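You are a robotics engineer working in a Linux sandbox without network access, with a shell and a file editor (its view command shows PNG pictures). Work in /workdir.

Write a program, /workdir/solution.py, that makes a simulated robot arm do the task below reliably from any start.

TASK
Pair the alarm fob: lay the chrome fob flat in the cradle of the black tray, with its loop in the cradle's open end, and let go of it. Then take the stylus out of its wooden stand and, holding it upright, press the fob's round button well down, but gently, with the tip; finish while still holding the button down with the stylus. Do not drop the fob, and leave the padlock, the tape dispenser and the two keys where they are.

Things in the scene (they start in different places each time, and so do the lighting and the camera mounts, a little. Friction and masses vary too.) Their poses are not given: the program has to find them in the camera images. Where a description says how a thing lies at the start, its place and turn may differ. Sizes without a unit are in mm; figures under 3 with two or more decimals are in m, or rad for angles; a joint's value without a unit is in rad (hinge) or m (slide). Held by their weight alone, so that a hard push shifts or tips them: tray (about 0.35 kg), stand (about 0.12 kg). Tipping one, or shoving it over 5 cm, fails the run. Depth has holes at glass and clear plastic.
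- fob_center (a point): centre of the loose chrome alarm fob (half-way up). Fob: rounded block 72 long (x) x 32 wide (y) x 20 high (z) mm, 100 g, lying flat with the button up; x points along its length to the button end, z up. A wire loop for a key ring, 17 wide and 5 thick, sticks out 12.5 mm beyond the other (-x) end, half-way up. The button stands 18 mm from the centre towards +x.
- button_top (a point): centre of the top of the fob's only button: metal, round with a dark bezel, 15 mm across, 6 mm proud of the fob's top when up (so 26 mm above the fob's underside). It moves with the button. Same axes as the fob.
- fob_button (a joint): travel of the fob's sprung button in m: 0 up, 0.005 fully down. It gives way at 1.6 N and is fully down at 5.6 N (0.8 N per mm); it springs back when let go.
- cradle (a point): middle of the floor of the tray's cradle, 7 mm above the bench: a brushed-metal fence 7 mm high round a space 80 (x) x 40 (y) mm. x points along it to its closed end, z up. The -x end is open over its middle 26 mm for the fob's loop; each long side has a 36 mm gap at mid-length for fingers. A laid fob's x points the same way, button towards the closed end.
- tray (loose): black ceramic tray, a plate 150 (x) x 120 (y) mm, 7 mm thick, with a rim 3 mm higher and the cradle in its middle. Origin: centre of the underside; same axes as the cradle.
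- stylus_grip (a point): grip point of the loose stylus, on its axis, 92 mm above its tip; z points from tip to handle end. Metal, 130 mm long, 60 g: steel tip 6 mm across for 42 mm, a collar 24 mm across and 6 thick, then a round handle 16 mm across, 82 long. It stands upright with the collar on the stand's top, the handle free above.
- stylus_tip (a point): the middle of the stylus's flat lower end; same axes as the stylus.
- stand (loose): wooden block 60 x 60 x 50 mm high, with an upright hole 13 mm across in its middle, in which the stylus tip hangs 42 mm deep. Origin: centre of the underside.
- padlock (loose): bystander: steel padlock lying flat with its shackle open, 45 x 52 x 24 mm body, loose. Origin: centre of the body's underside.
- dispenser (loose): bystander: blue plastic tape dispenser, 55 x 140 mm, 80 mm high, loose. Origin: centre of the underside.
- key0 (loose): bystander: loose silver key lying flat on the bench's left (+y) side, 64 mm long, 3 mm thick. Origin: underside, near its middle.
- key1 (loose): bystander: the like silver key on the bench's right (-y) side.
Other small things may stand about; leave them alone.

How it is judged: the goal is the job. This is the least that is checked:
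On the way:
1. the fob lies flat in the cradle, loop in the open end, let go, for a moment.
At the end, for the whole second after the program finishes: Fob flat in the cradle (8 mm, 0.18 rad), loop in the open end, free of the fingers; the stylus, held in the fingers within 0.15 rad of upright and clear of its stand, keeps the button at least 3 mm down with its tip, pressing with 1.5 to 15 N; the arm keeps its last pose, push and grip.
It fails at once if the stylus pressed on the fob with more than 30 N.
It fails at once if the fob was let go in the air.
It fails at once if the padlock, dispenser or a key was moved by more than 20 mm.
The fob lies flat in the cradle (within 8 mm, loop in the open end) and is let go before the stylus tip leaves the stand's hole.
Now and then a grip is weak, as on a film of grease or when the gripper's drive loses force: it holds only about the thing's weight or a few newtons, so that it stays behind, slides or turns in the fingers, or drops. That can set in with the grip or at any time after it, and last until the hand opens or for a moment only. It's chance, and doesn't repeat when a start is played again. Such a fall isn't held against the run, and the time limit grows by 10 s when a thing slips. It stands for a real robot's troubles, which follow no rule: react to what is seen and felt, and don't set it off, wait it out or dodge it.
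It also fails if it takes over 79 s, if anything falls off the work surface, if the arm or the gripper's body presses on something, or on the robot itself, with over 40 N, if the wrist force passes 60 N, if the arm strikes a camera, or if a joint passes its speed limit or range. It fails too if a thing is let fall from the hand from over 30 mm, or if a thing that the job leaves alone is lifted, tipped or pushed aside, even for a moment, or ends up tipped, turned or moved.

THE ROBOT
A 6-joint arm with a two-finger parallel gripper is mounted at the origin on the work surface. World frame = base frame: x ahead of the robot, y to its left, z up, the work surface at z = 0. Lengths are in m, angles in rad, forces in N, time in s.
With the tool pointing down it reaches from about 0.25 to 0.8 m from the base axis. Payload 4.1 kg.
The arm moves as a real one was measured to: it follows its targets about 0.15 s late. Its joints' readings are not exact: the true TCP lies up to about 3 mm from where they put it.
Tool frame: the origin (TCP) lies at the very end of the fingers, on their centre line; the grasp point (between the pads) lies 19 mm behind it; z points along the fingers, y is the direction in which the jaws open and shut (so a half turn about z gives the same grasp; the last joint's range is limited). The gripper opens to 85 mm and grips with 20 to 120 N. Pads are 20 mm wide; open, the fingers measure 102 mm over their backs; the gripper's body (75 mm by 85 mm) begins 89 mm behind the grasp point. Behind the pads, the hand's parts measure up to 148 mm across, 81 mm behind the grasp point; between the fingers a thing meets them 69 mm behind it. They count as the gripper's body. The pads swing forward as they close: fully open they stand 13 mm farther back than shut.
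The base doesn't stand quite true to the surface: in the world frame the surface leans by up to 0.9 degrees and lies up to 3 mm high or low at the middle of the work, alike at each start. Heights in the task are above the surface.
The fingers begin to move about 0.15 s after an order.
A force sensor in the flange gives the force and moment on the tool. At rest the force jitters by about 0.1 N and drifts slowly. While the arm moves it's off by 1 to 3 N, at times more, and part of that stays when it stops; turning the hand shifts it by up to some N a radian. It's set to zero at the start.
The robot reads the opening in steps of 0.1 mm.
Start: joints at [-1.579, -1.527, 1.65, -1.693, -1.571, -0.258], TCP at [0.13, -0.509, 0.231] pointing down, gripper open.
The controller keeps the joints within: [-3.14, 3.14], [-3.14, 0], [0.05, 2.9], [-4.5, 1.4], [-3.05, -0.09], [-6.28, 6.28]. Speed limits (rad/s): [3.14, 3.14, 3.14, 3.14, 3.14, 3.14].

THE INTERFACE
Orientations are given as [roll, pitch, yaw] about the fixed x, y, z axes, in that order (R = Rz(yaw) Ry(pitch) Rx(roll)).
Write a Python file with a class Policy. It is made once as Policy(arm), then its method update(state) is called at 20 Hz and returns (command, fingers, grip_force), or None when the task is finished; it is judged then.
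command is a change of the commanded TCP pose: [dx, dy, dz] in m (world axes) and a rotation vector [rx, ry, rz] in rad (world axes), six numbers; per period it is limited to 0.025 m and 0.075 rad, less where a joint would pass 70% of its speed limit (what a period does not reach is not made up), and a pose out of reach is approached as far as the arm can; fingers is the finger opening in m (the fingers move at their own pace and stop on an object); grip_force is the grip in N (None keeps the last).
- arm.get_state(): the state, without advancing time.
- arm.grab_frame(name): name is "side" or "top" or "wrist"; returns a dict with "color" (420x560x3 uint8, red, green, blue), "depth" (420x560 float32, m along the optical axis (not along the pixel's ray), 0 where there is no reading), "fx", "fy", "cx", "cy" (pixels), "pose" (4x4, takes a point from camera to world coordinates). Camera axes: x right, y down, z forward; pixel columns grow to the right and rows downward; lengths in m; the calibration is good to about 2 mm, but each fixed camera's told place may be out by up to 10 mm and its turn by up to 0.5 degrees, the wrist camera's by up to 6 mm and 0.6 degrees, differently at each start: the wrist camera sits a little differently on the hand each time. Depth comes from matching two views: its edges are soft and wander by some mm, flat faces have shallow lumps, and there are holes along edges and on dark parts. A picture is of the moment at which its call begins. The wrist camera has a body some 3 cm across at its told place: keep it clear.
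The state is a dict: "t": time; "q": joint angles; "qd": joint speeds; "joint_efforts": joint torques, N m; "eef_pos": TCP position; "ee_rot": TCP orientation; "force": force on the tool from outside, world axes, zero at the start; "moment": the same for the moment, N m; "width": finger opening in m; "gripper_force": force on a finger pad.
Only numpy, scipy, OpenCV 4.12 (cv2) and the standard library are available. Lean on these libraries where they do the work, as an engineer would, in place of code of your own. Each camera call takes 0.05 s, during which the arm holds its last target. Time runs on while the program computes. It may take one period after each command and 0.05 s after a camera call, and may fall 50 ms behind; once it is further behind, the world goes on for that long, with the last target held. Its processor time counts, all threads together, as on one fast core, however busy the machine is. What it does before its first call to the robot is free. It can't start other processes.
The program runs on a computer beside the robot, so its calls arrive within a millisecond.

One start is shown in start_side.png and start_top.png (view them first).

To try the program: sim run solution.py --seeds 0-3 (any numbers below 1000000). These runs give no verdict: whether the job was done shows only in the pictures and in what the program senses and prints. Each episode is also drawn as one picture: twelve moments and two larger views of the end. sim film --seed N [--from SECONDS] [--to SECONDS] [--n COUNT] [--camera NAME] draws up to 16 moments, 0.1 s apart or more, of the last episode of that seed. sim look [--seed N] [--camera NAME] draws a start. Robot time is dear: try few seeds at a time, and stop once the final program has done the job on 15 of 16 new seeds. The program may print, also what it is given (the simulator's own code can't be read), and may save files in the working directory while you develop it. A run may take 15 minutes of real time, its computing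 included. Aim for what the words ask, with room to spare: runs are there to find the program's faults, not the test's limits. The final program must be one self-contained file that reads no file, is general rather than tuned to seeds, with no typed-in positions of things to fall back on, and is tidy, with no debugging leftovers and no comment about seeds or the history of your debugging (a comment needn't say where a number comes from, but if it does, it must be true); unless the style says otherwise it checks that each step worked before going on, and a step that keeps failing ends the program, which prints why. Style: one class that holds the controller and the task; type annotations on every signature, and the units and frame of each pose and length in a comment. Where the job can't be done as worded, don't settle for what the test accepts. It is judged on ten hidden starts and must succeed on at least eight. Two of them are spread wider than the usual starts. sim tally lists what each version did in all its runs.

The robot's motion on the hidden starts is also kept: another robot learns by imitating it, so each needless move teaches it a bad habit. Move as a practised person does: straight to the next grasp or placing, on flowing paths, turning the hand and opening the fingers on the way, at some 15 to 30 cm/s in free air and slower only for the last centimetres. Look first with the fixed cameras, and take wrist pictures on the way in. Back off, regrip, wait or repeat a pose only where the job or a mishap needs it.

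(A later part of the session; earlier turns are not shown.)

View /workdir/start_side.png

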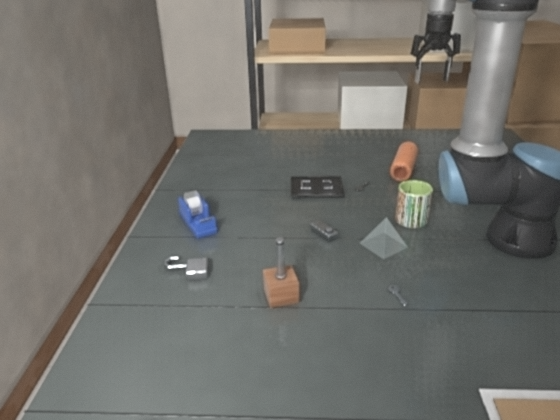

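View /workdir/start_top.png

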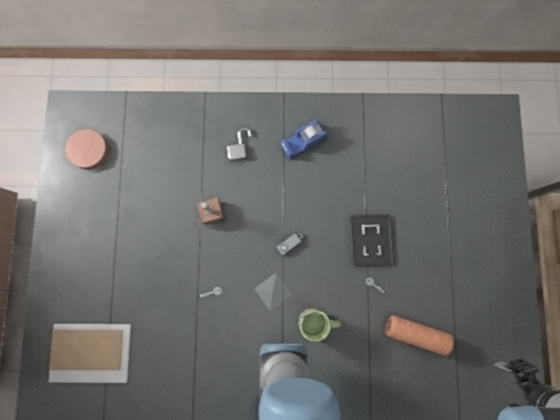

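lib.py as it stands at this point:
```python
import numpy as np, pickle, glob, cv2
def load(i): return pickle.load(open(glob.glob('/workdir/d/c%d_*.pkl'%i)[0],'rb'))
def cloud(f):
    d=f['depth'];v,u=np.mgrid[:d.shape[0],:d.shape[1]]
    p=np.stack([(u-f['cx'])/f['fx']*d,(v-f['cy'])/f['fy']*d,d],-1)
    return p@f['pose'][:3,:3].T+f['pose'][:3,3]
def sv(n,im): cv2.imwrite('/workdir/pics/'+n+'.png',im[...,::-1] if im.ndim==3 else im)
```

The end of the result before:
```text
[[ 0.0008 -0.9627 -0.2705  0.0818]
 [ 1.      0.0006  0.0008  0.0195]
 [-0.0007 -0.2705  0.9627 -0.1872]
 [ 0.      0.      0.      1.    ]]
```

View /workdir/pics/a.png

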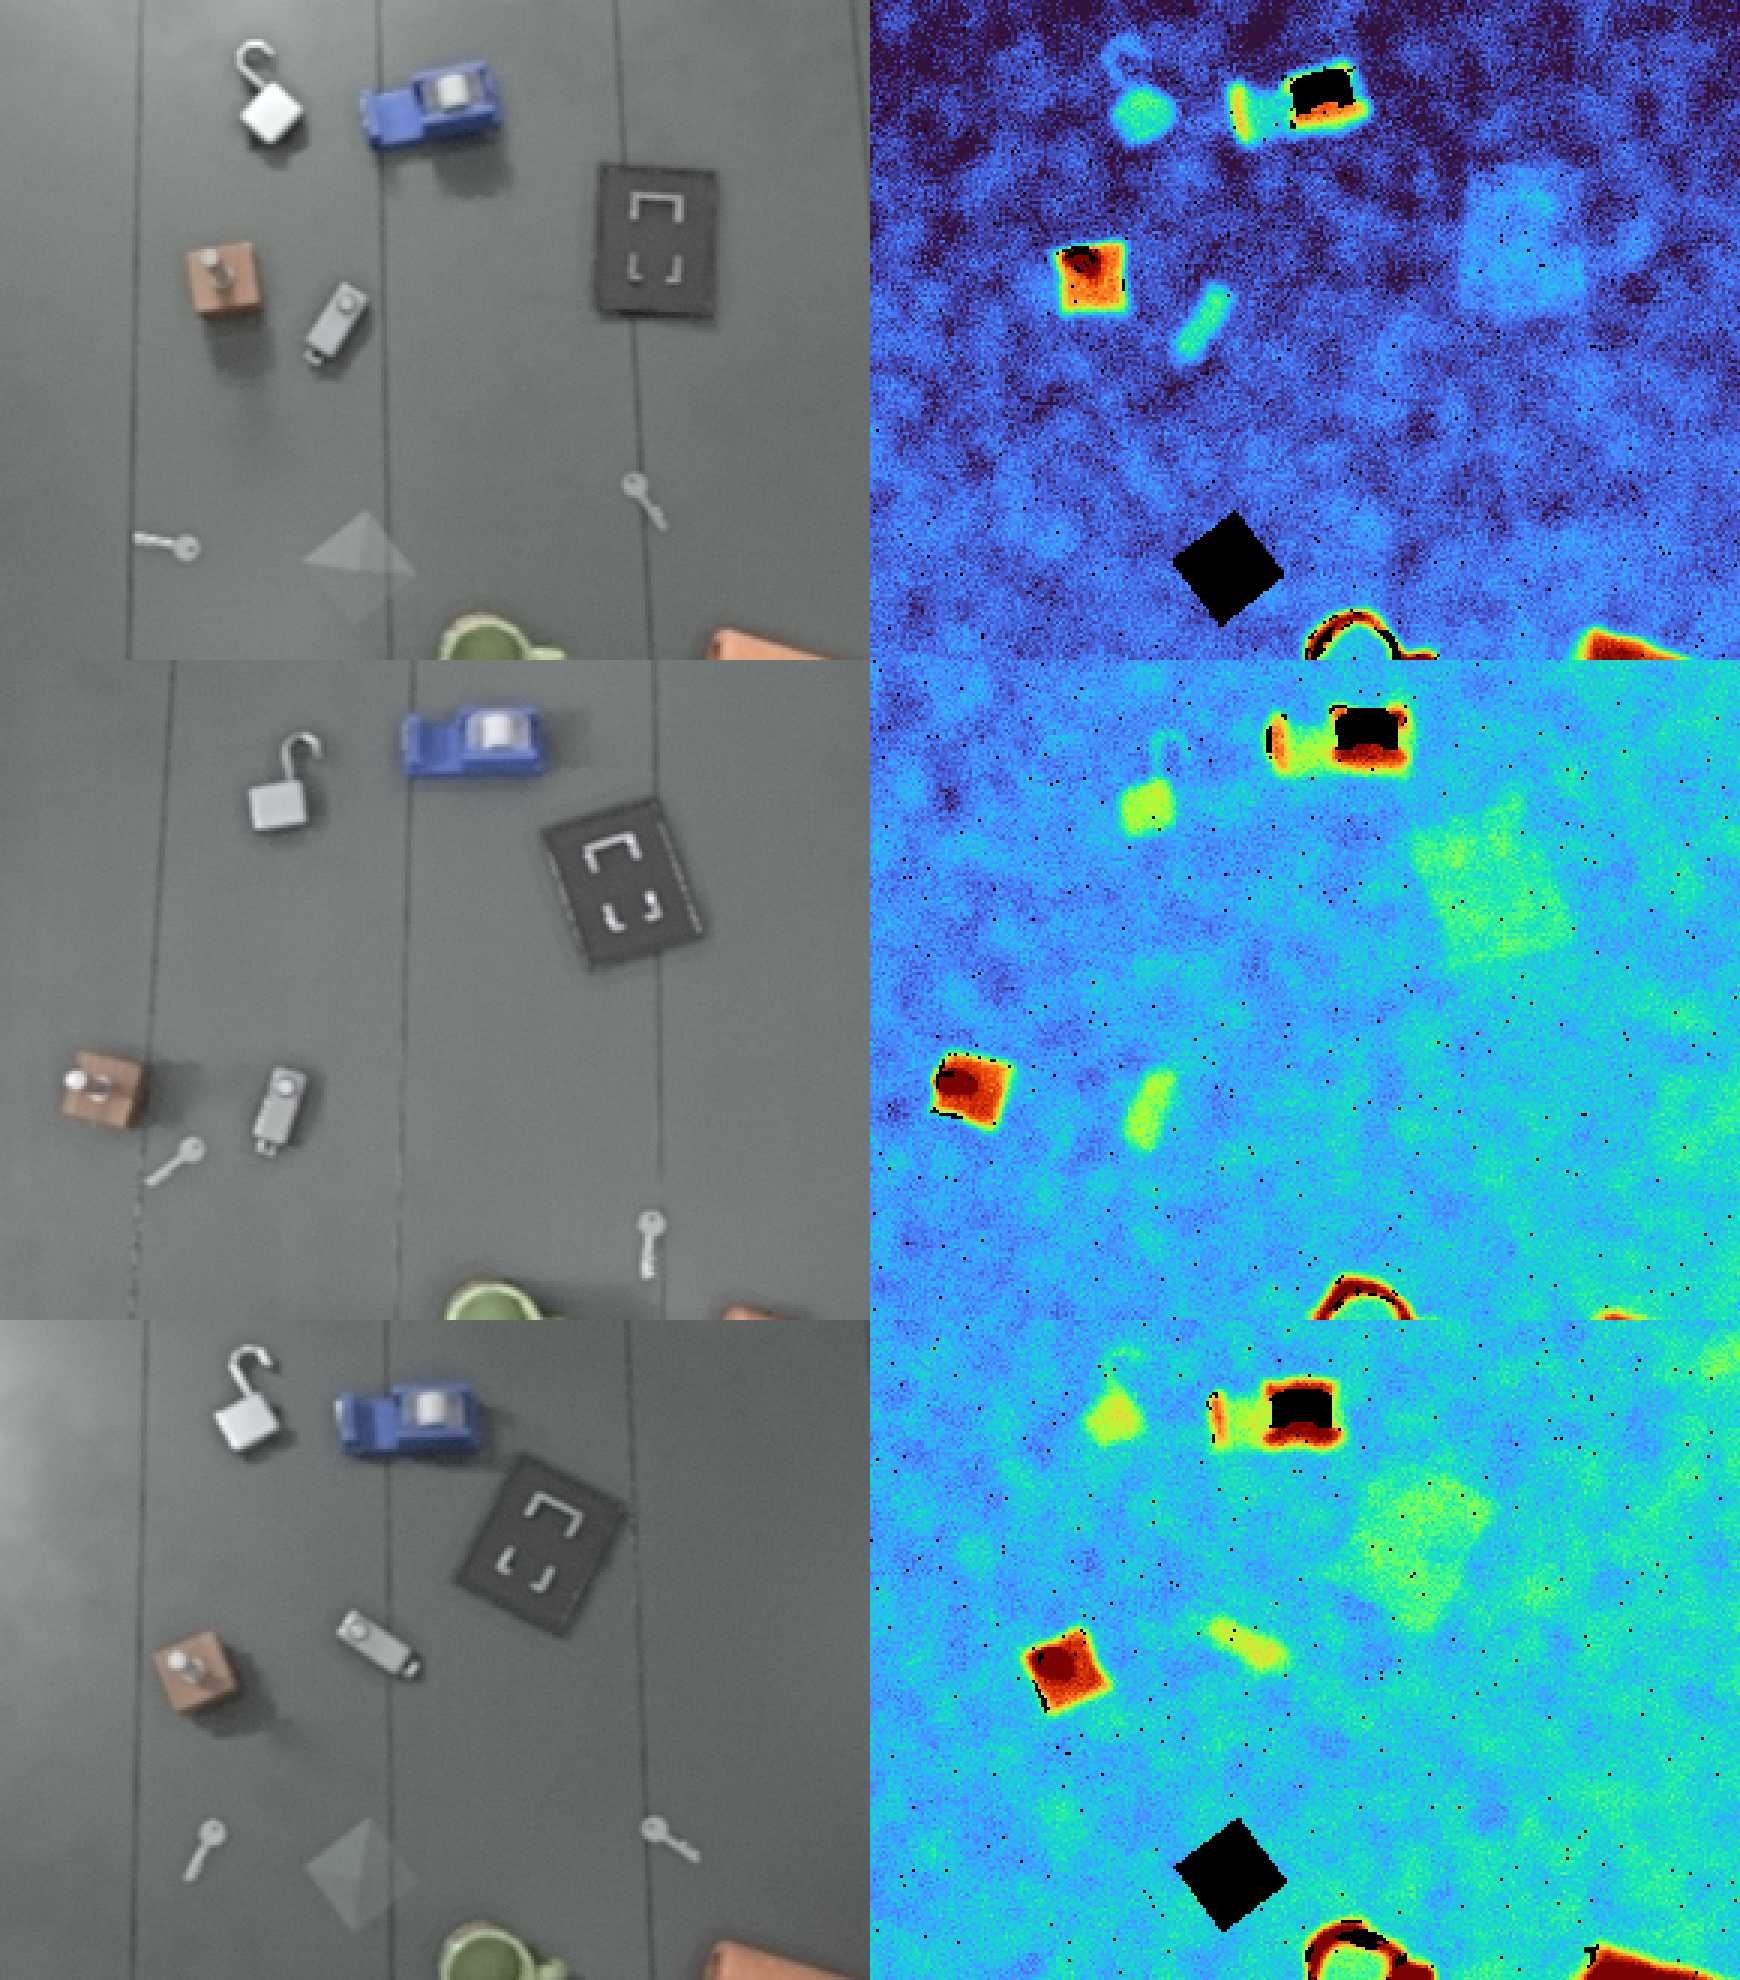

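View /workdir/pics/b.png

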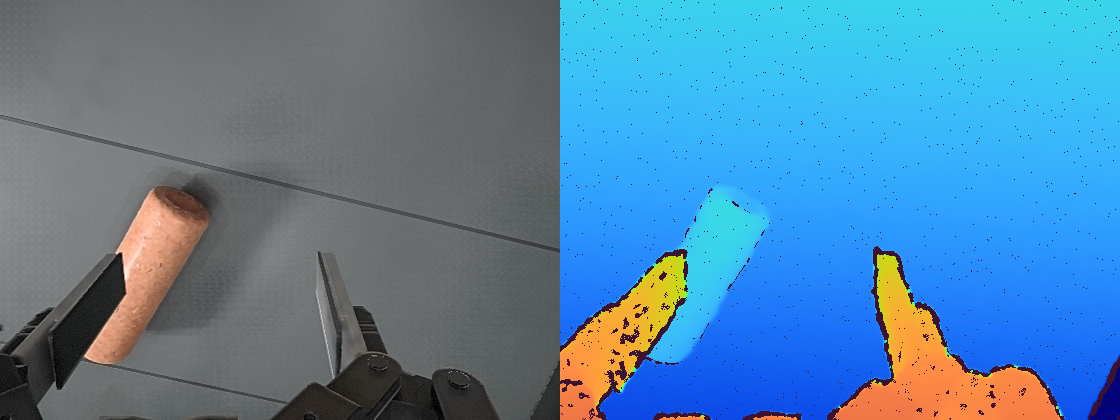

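```bash
cd /workdir; python3 -c "
from lib import *
from scipy.spatial.transform import Rotation as R
rows=[]
for i in range(8):
  o=load(i);f=o['wrist'];st=o['st']
  T=np.eye(4);T[:3,:3]=R.from_euler('xyz',st['ee_rot']).as_matrix();T[:3,3]=st['eef_pos'];C=np.linalg.inv(T)@f['pose']
  im=cv2.resize(f['color'],None,fx=3,fy=3,interpolation=cv2.INTER_CUBIC)
  for s in(-1,1):
    P=np.array([[x,s*y,z] for x in(-.011,.011) for y in (.0427,.049) for z in(-.013,-.0505)])
    p=(P-C[:3,3])@C[:3,:3];uv=p[:,:2]/p[:,2:]*f['fx']+[f['cx'],f['cy']]
    for u in uv: cv2.circle(im,tuple(((u+.5)*3-.5).round().astype(int)),2,(255,0,0),-1)
  rows.append(np.hstack([im[230*3:400*3,30*3:150*3],im[230*3:400*3,295*3:395*3]]))
sv('a',np.vstack([np.hstack(rows[:3]),np.hstack(rows[3:6])]))
for i in range(16):
  o=load(i)
  for n in ('wrist','top'):
    f=o[n];P=cloud(f)[::4,::4].reshape(-1,3);P=P[(abs(P[:,2])<.03)&(P[:,0]>-.1)&(P[:,0]<.9)&(abs(P[:,1])<.7)]
    c=[.5,0] if n=='top' else [.13,-.5]
    for k in (.02,.01,.005,.004):
      A=np.c_[P[:,:2]-c,np.ones(len(P))];w=np.linalg.lstsq(A,P[:,2],rcond=None)[0];P=P[abs(A@w-P[:,2])<k]
    print(n,(w*1000).round(1),end=' ')
  print()
"
```

View /workdir/pics/a.png

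```text
wrist [-7.1 -5.4 12.7] top [-12.7  -6.9   2.8] 
wrist [-13.2  -6.1  11.4] top [-13.   -1.   -7.2] 
wrist [-19.1 -10.7  10. ] top [-7.  -7.3 11.2] 
wrist [-11.   -5.2  10.2] top [-11.6 -13.9   5.5] 
wrist [-13.3  -6.    2. ] top [-13.9  -8.5  -6.3] 
wrist [-15.6  -9.5   3. ] top [-11.3  -7.5  -4. ] 
wrist [-12.3  -5.4  15.3] top [ -9.9 -14.6   1.2] 
wrist [-18.2  -3.7   8.8] top [-4.7 -9.4  2.7] 
wrist [-20.1  -8.6   9.9] top [-11.3  -8.9   5.8] 
wrist [-14.9 -15.8  10.5] top [-9.3 -9.  -1.8] 
wrist [-9.8 -8.   7.8] top [-12.7  -2.2  -5.6] 
wrist [-23.5  -9.5   6.2] top [-15.3  -9.4   4.1] 
wrist [-10.3  -6.5  13. ] top [-6.7 -3.5  1.9] 
wrist [-18.2 -15.5  12.2] top [-4.2 -6.5  5.6] 
wrist [-10.2 -10.1  13.6] top [-10.9 -10.1   0.9] 
wrist [-13.1   0.7  12.4] top [-15.6  -4.9   4.6]
```

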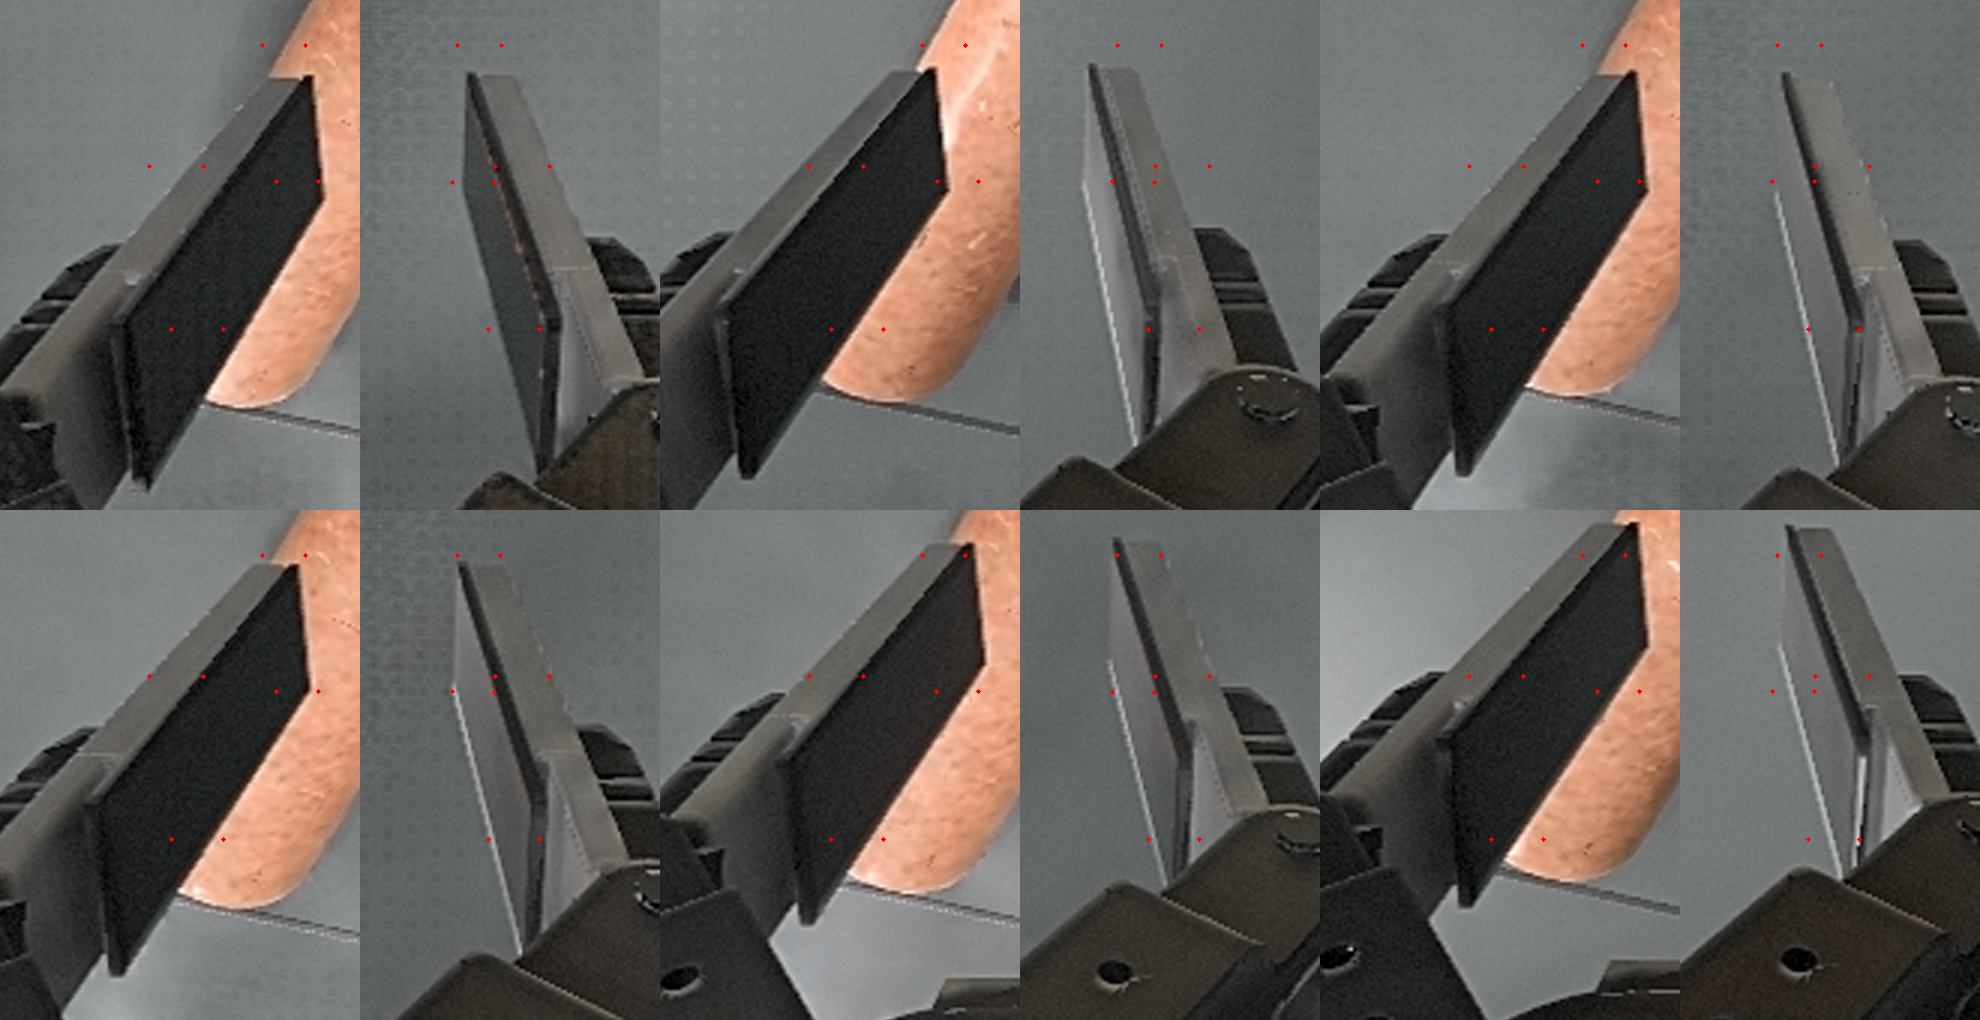

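```bash
cd /workdir; cat > p1.py <<'E'
from lib import *
import time
from scipy.spatial.transform import Rotation as R
def plane(f):
    P=cloud(f)[::5,::5];P=P[(f['depth'][::5,::5]>0)&(abs(P[...,2])<.04)]
    w=np.array([0,0,np.median(P[:,2])])
    for k in (.02,.01,.005,.004):
        A=np.c_[P[:,:2],np.ones(len(P))];m=abs(A@w-P[:,2])<k;w=np.linalg.lstsq(A[m],P[m,2],rcond=None)[0]
    return w
def warp(f,img,w,H,c,half,res):
    n=int(2*half/res)+1;o=np.array(c)-half
    M=np.array([[res,0,o[0]],[0,res,o[1]],[w[0]*res,w[1]*res,w[:2]@o+w[2]+H]])
    M[:,2]-=f['pose'][:3,3]
    K=np.array([[f['fx'],0,f['cx']],[0,f['fy'],f['cy']],[0,0,1]])
    return cv2.warpPerspective(img.astype('f4'),K@f['pose'][:3,:3].T@M,(n,n),flags=cv2.INTER_LINEAR|cv2.WARP_INVERSE_MAP),o
def box(x,y,a,b): return np.maximum(abs(x)-a,abs(y)-b)
def match(im,o,res,tf,r,yaws,meth=cv2.TM_CCORR):
    k=int(r/res);Y,X=np.mgrid[-k:k+1,-k:k+1]*res;best=(-9,)
    for a in yaws:
        t=tf(X*np.cos(a)+Y*np.sin(a),-X*np.sin(a)+Y*np.cos(a)).astype('f4')
        _,s,_,l=cv2.minMaxLoc(cv2.matchTemplate(im,t,meth))
        if s>best[0]:best=(s,*(o+(np.array(l)+k)*res),a)
    return np.array(best)
def cs(a,b,m):
    def tf(x,y):
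        d=box(x,y,a,b);i=(d<0)*1.;o=((d>=0)&(d<m))*1.;return i/i.sum()-o/o.sum()
    return tf
def fence(x,y):
    d=box(x,y,.04,.02)
    return (d>0)&(d<.004)&(abs(x)>.018)&~((x<0)&(abs(y)<.013))
def tray(x,y):
    f=fence(x,y)*1.;d=box(x,y,.075,.06);n=((box(x,y,.052,.032)<0)&(f==0))*1.
    return f/f.sum()-n/n.sum()
def coarse(f):
    w=plane(f);P=cloud(f);h=np.where(f['depth']>0,P[...,2]-P[...,:2]@w[:2]-w[2],-1)
    c=(.5,0);res=.003
    im,o=warp(f,np.exp(-((h-.021)/.009)**2),w,.02,c,.5,res);fob=match(im,o,res,cs(.036,.016,.012),.056,np.arange(0,np.pi,np.pi/18))
    im,o=warp(f,(h>.038)*1.*(h<.15),w,.05,c,.5,res);st=match(im,o,res,cs(.03,.03,.015),.065,np.arange(0,np.pi/2,np.pi/12))
    g=np.log(f['color'].mean(2)+10)
    im,o=warp(f,g*(abs(h-.01)<.05)+np.median(g)*(abs(h-.01)>=.05),w,.013,c,.5,res);tr=match(im,o,res,tray,.062,np.arange(-np.pi,np.pi,np.pi/24))
    return w,fob,st,tr
if __name__=='__main__':
  np.set_printoptions(precision=3,suppress=True);ims=[]
  for i in range(16):
    f=load(i)['top'];t=time.time();w,*r=coarse(f);print(i,*r,round(time.time()-t,2))
E
python3 p1.py
```

```text
0 [0.669 0.465 0.01  1.047] [0.76  0.618 0.235 0.524] [ 0.624  0.663 -0.278  0.262] 0.15
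1 [0.609 0.558 0.064 2.443] [0.805 0.6   0.172 0.   ] [ 0.384  0.642 -0.263 -0.131] 0.15
2 [0.671 0.45  0.085 0.   ] [ 0.7    0.201 -0.434  1.309] [ 0.482  0.63  -0.23  -0.393] 0.15
3 [0.56  0.48  0.052 0.   ] [0.835 0.588 0.322 1.309] [ 0.533  0.495 -0.23  -0.393] 0.15
4 [0.644 0.45  0.052 0.873] [0.816 0.489 0.229 0.   ] [ 0.559  0.504 -0.308 -0.393] 0.14
5 [0.613 0.552 0.013 1.396] [ 0.862  0.459 -0.248  1.309] [ 0.508  0.528  0.238 -0.393] 0.12
6 [0.646 0.558 0.07  2.443] [ 0.852  0.468 -0.332  0.524] [ 0.507  0.534  0.334 -0.131] 0.11
7 [0.666 0.432 0.115 2.793] [0.792 0.444 0.28  0.   ] [ 0.564  0.666 -0.215  0.393] 0.13
8 [ 0.686  0.582 -0.068  2.793] [ 0.734  0.531 -0.188  1.309] [ 0.604  0.579  0.178 -0.131] 0.12
9 [0.609 0.492 0.025 2.269] [ 0.809  0.486 -0.32   1.047] [0.61  0.489 0.382 0.393] 0.11
10 [0.607 0.606 0.049 1.396] [0.757 0.582 0.19  1.309] [ 0.49   0.468 -0.221  0.393] 0.11
11 [0.608 0.426 0.103 0.349] [ 0.819  0.48  -0.341  0.   ] [ 0.53   0.639  0.265 -0.393] 0.11
12 [0.534 0.804 0.13  2.618] [0.8   0.645 0.178 1.309] [ 0.625  0.642 -0.203 -0.393] 0.12
13 [0.625 0.558 0.019 1.047] [0.81  0.531 0.193 0.524] [ 0.522  0.66  -0.146 -0.524] 0.11
14 [ 0.638  0.564 -0.077  1.745] [ 0.749  0.477 -0.152  1.047] [0.506 0.516 0.295 0.262] 0.12
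15 [0.673 0.489 0.007 1.571] [ 0.682  0.441 -0.14   0.524] [ 0.561  0.468  0.253 -0.131] 0.12
```

```bash
cd /workdir; cat > t.py <<'E'
from p1 import *
ims=[]
for i in range(16):
    f=load(i)['top'];w,fob,st,tr=coarse(f)
    if i==12:fob=[0,.555,.09,0]
    P=cloud(f);h=np.where(f['depth']>0,P[...,2]-P[...,:2]@w[:2]-w[2],-1)
    a,_=warp(f,f['color'],w,.02,fob[1:3],.06,.0005);b,_=warp(f,h,w,.02,fob[1:3],.06,.0005)
    ims.append(np.hstack([a.astype('u1'),cv2.applyColorMap(np.clip((b+.005)/.035*255,0,255).astype('u1'),cv2.COLORMAP_TURBO)[...,::-1]]))
sv('a',np.vstack([np.hstack(ims[r*4:r*4+4]) for r in range(4)]))
E
python3 t.py
```

View /workdir/pics/a.png

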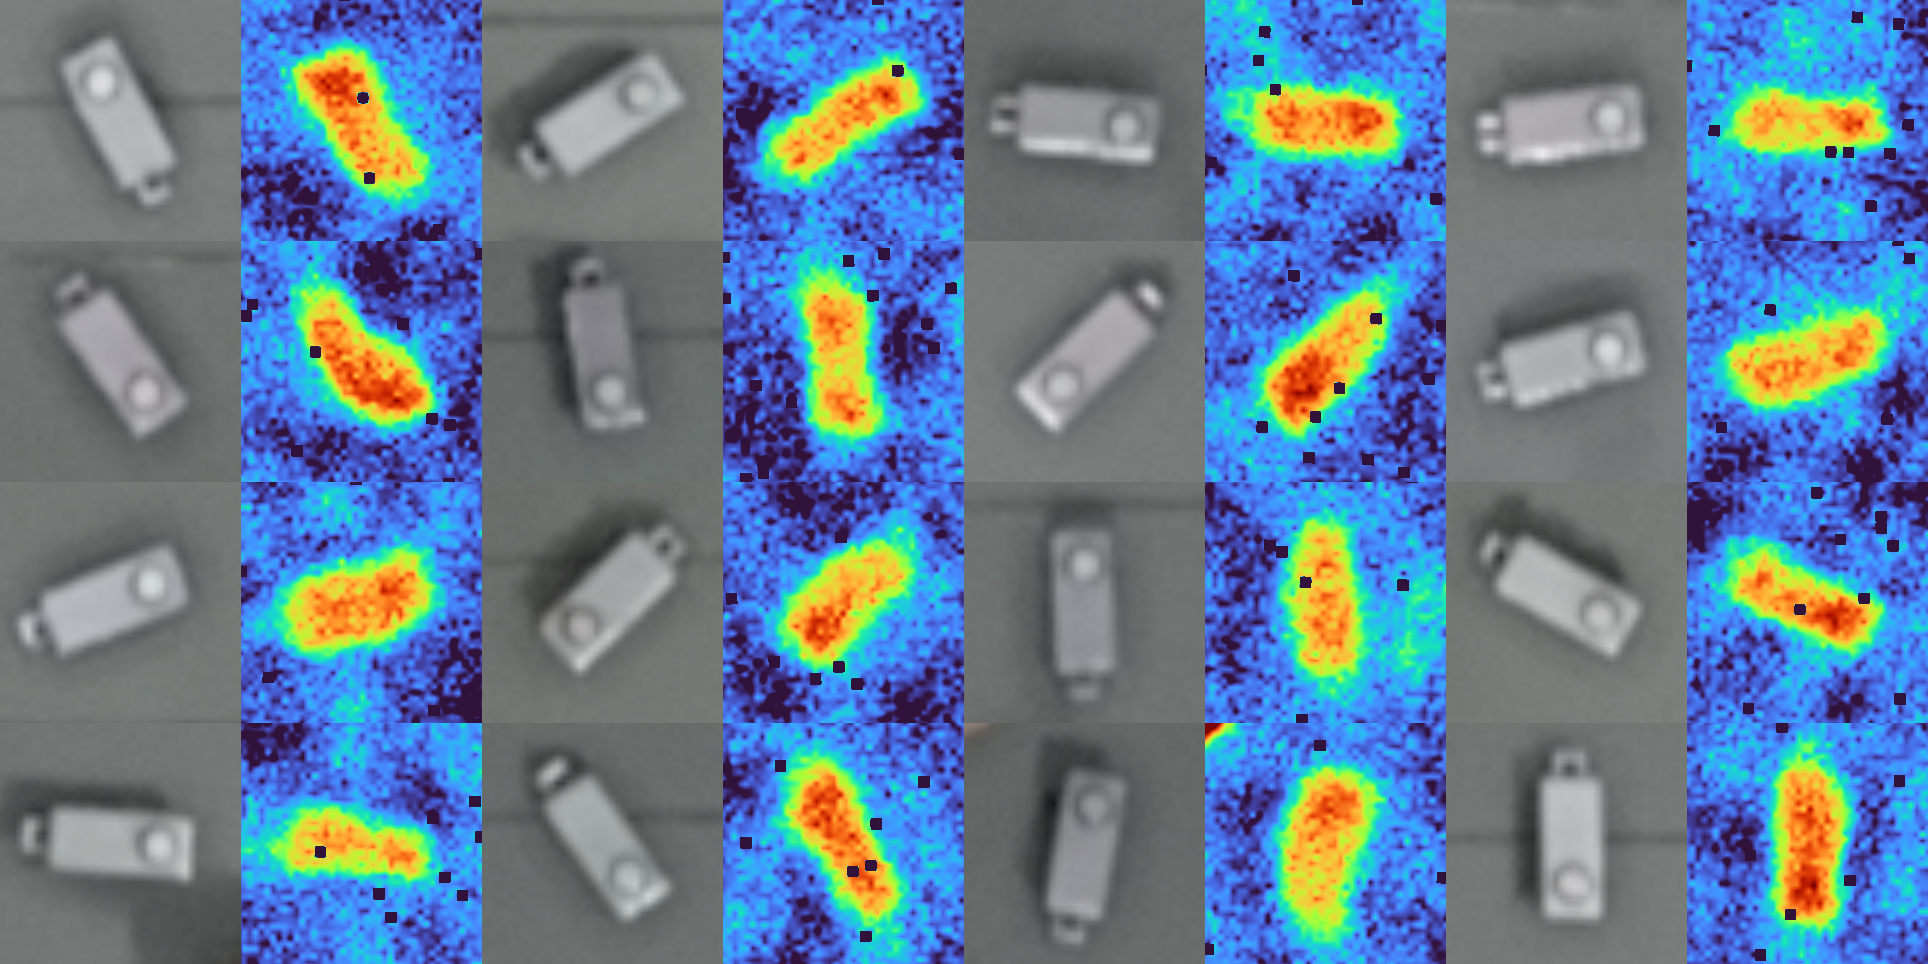

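```bash
cd /workdir; cat > look.py <<'E'
import sys; sys.path.insert(0,'/workdir')
from p1 import *
import os
class Policy:
    def __init__(s,arm): s.arm=arm; s.g=None; s.fr=[]; s.log=[]
    def update(s,st):
        s.st=st
        if s.g is None: s.g=s.run(); s.p=st['eef_pos'].copy(); s.yaw=st['ee_rot'][2]; s.w=.085
        s.log.append((st,s.p.copy(),s.yaw))
        return next(s.g,None)
    def grab(s,tag,n='wrist'):
        st=s.arm.get_state();f=s.arm.grab_frame(n);f['st']=st;f['tag']=tag;s.fr.append(f);return f
    def go(s,p,yaw,T,pics=(),tag=''):
        p0=s.p.copy();y0=s.yaw;n=int(T*20)
        for i in range(1,n+1):
            u=i/n;u=u*u*(3-2*u);q=p0+(np.array(p)-p0)*u;y=y0+(yaw-y0)*u
            c=np.r_[q-s.p,0,0,y-s.yaw];s.p=q;s.yaw=y
            yield c,s.w,None
            if any(int(a*n)==i for a in pics): s.grab(tag)
    def run(s):
        f=s.grab('top','top');s.grab('start');w,fob,st,tr=coarse(f)
        a=s.yaw+(fob[3]-s.yaw+np.pi/2)%np.pi-np.pi/2;z=lambda o:w@[o[1],o[2],1]
        s.w=.06
        yield from s.go([*fob[1:3],.18],a,3,(.7,.85,1),'fob')
        yield from s.go([*fob[1:3],.06],a,1,(.5,1),'fob')
        yield from s.go([*fob[1:3],.06],a,.4,(1,),'fob')
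        yield from s.go([*fob[1:3],.10],a,.5)
        s.w=.032
        yield from s.go([*tr[1:3],.06],tr[3],2.4,(.6,.8,1),'tray')
        yield from s.go([*tr[1:3],.06],tr[3],.4,(1,),'tray')
        s.w=.05
        yield from s.go([*tr[1:3],.18],tr[3],.8)
        yield from s.go([*st[1:3],.18],tr[3],2.4,(.7,.85,1),'stand')
        yield from s.go([*st[1:3],.18],tr[3],.4,(1,),'stand')
        k=len(glob.glob('/workdir/d/l*'))
        pickle.dump((s.fr,s.log,(w,fob,st,tr)),open('/workdir/d/l%d.pkl'%k,'wb'))
E
for s in 0 5 14; do sim run look.py --seeds $s; done
python3 -c "
from lib import *
for k in range(3):
  fr,log,_=pickle.load(open('d/l%d.pkl'%k,'rb'))
  ims=[f['color'] for f in fr[2:]];ims=[ims[i] for i in (0,1,2,3,4,5,6,7,9,10,11,13)]
  sv('a%d'%k,np.vstack([np.hstack(ims[r*3:r*3+3]) for r in range(4)]))
"
```

View /workdir/pics/a0.png

View /workdir/pics/a2.png

```text
seed 0: ran (13.47 s, 0.07 s of it while the program computed)
  peaks (forces smoothed over 0.04 s; joint_speed as a share of its limit): {'wrist_N': 1.69, 'joint_speed': 0.52}
seed 0 drawn, picture: /workdir/pics/film_17_0.png
1 run
seed 5: ran (13.47 s, 0.07 s of it while the program computed)
  peaks (forces smoothed over 0.04 s; joint_speed as a share of its limit): {'wrist_N': 1.63, 'joint_speed': 0.32}
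seed 5 drawn, picture: /workdir/pics/film_18_5.png
1 run
seed 14: ran (13.4 s)
  peaks (forces smoothed over 0.04 s; joint_speed as a share of its limit): {'wrist_N': 1.5, 'joint_speed': 0.23}
seed 14 drawn, picture: /workdir/pics/film_19_14.png
1 run
```

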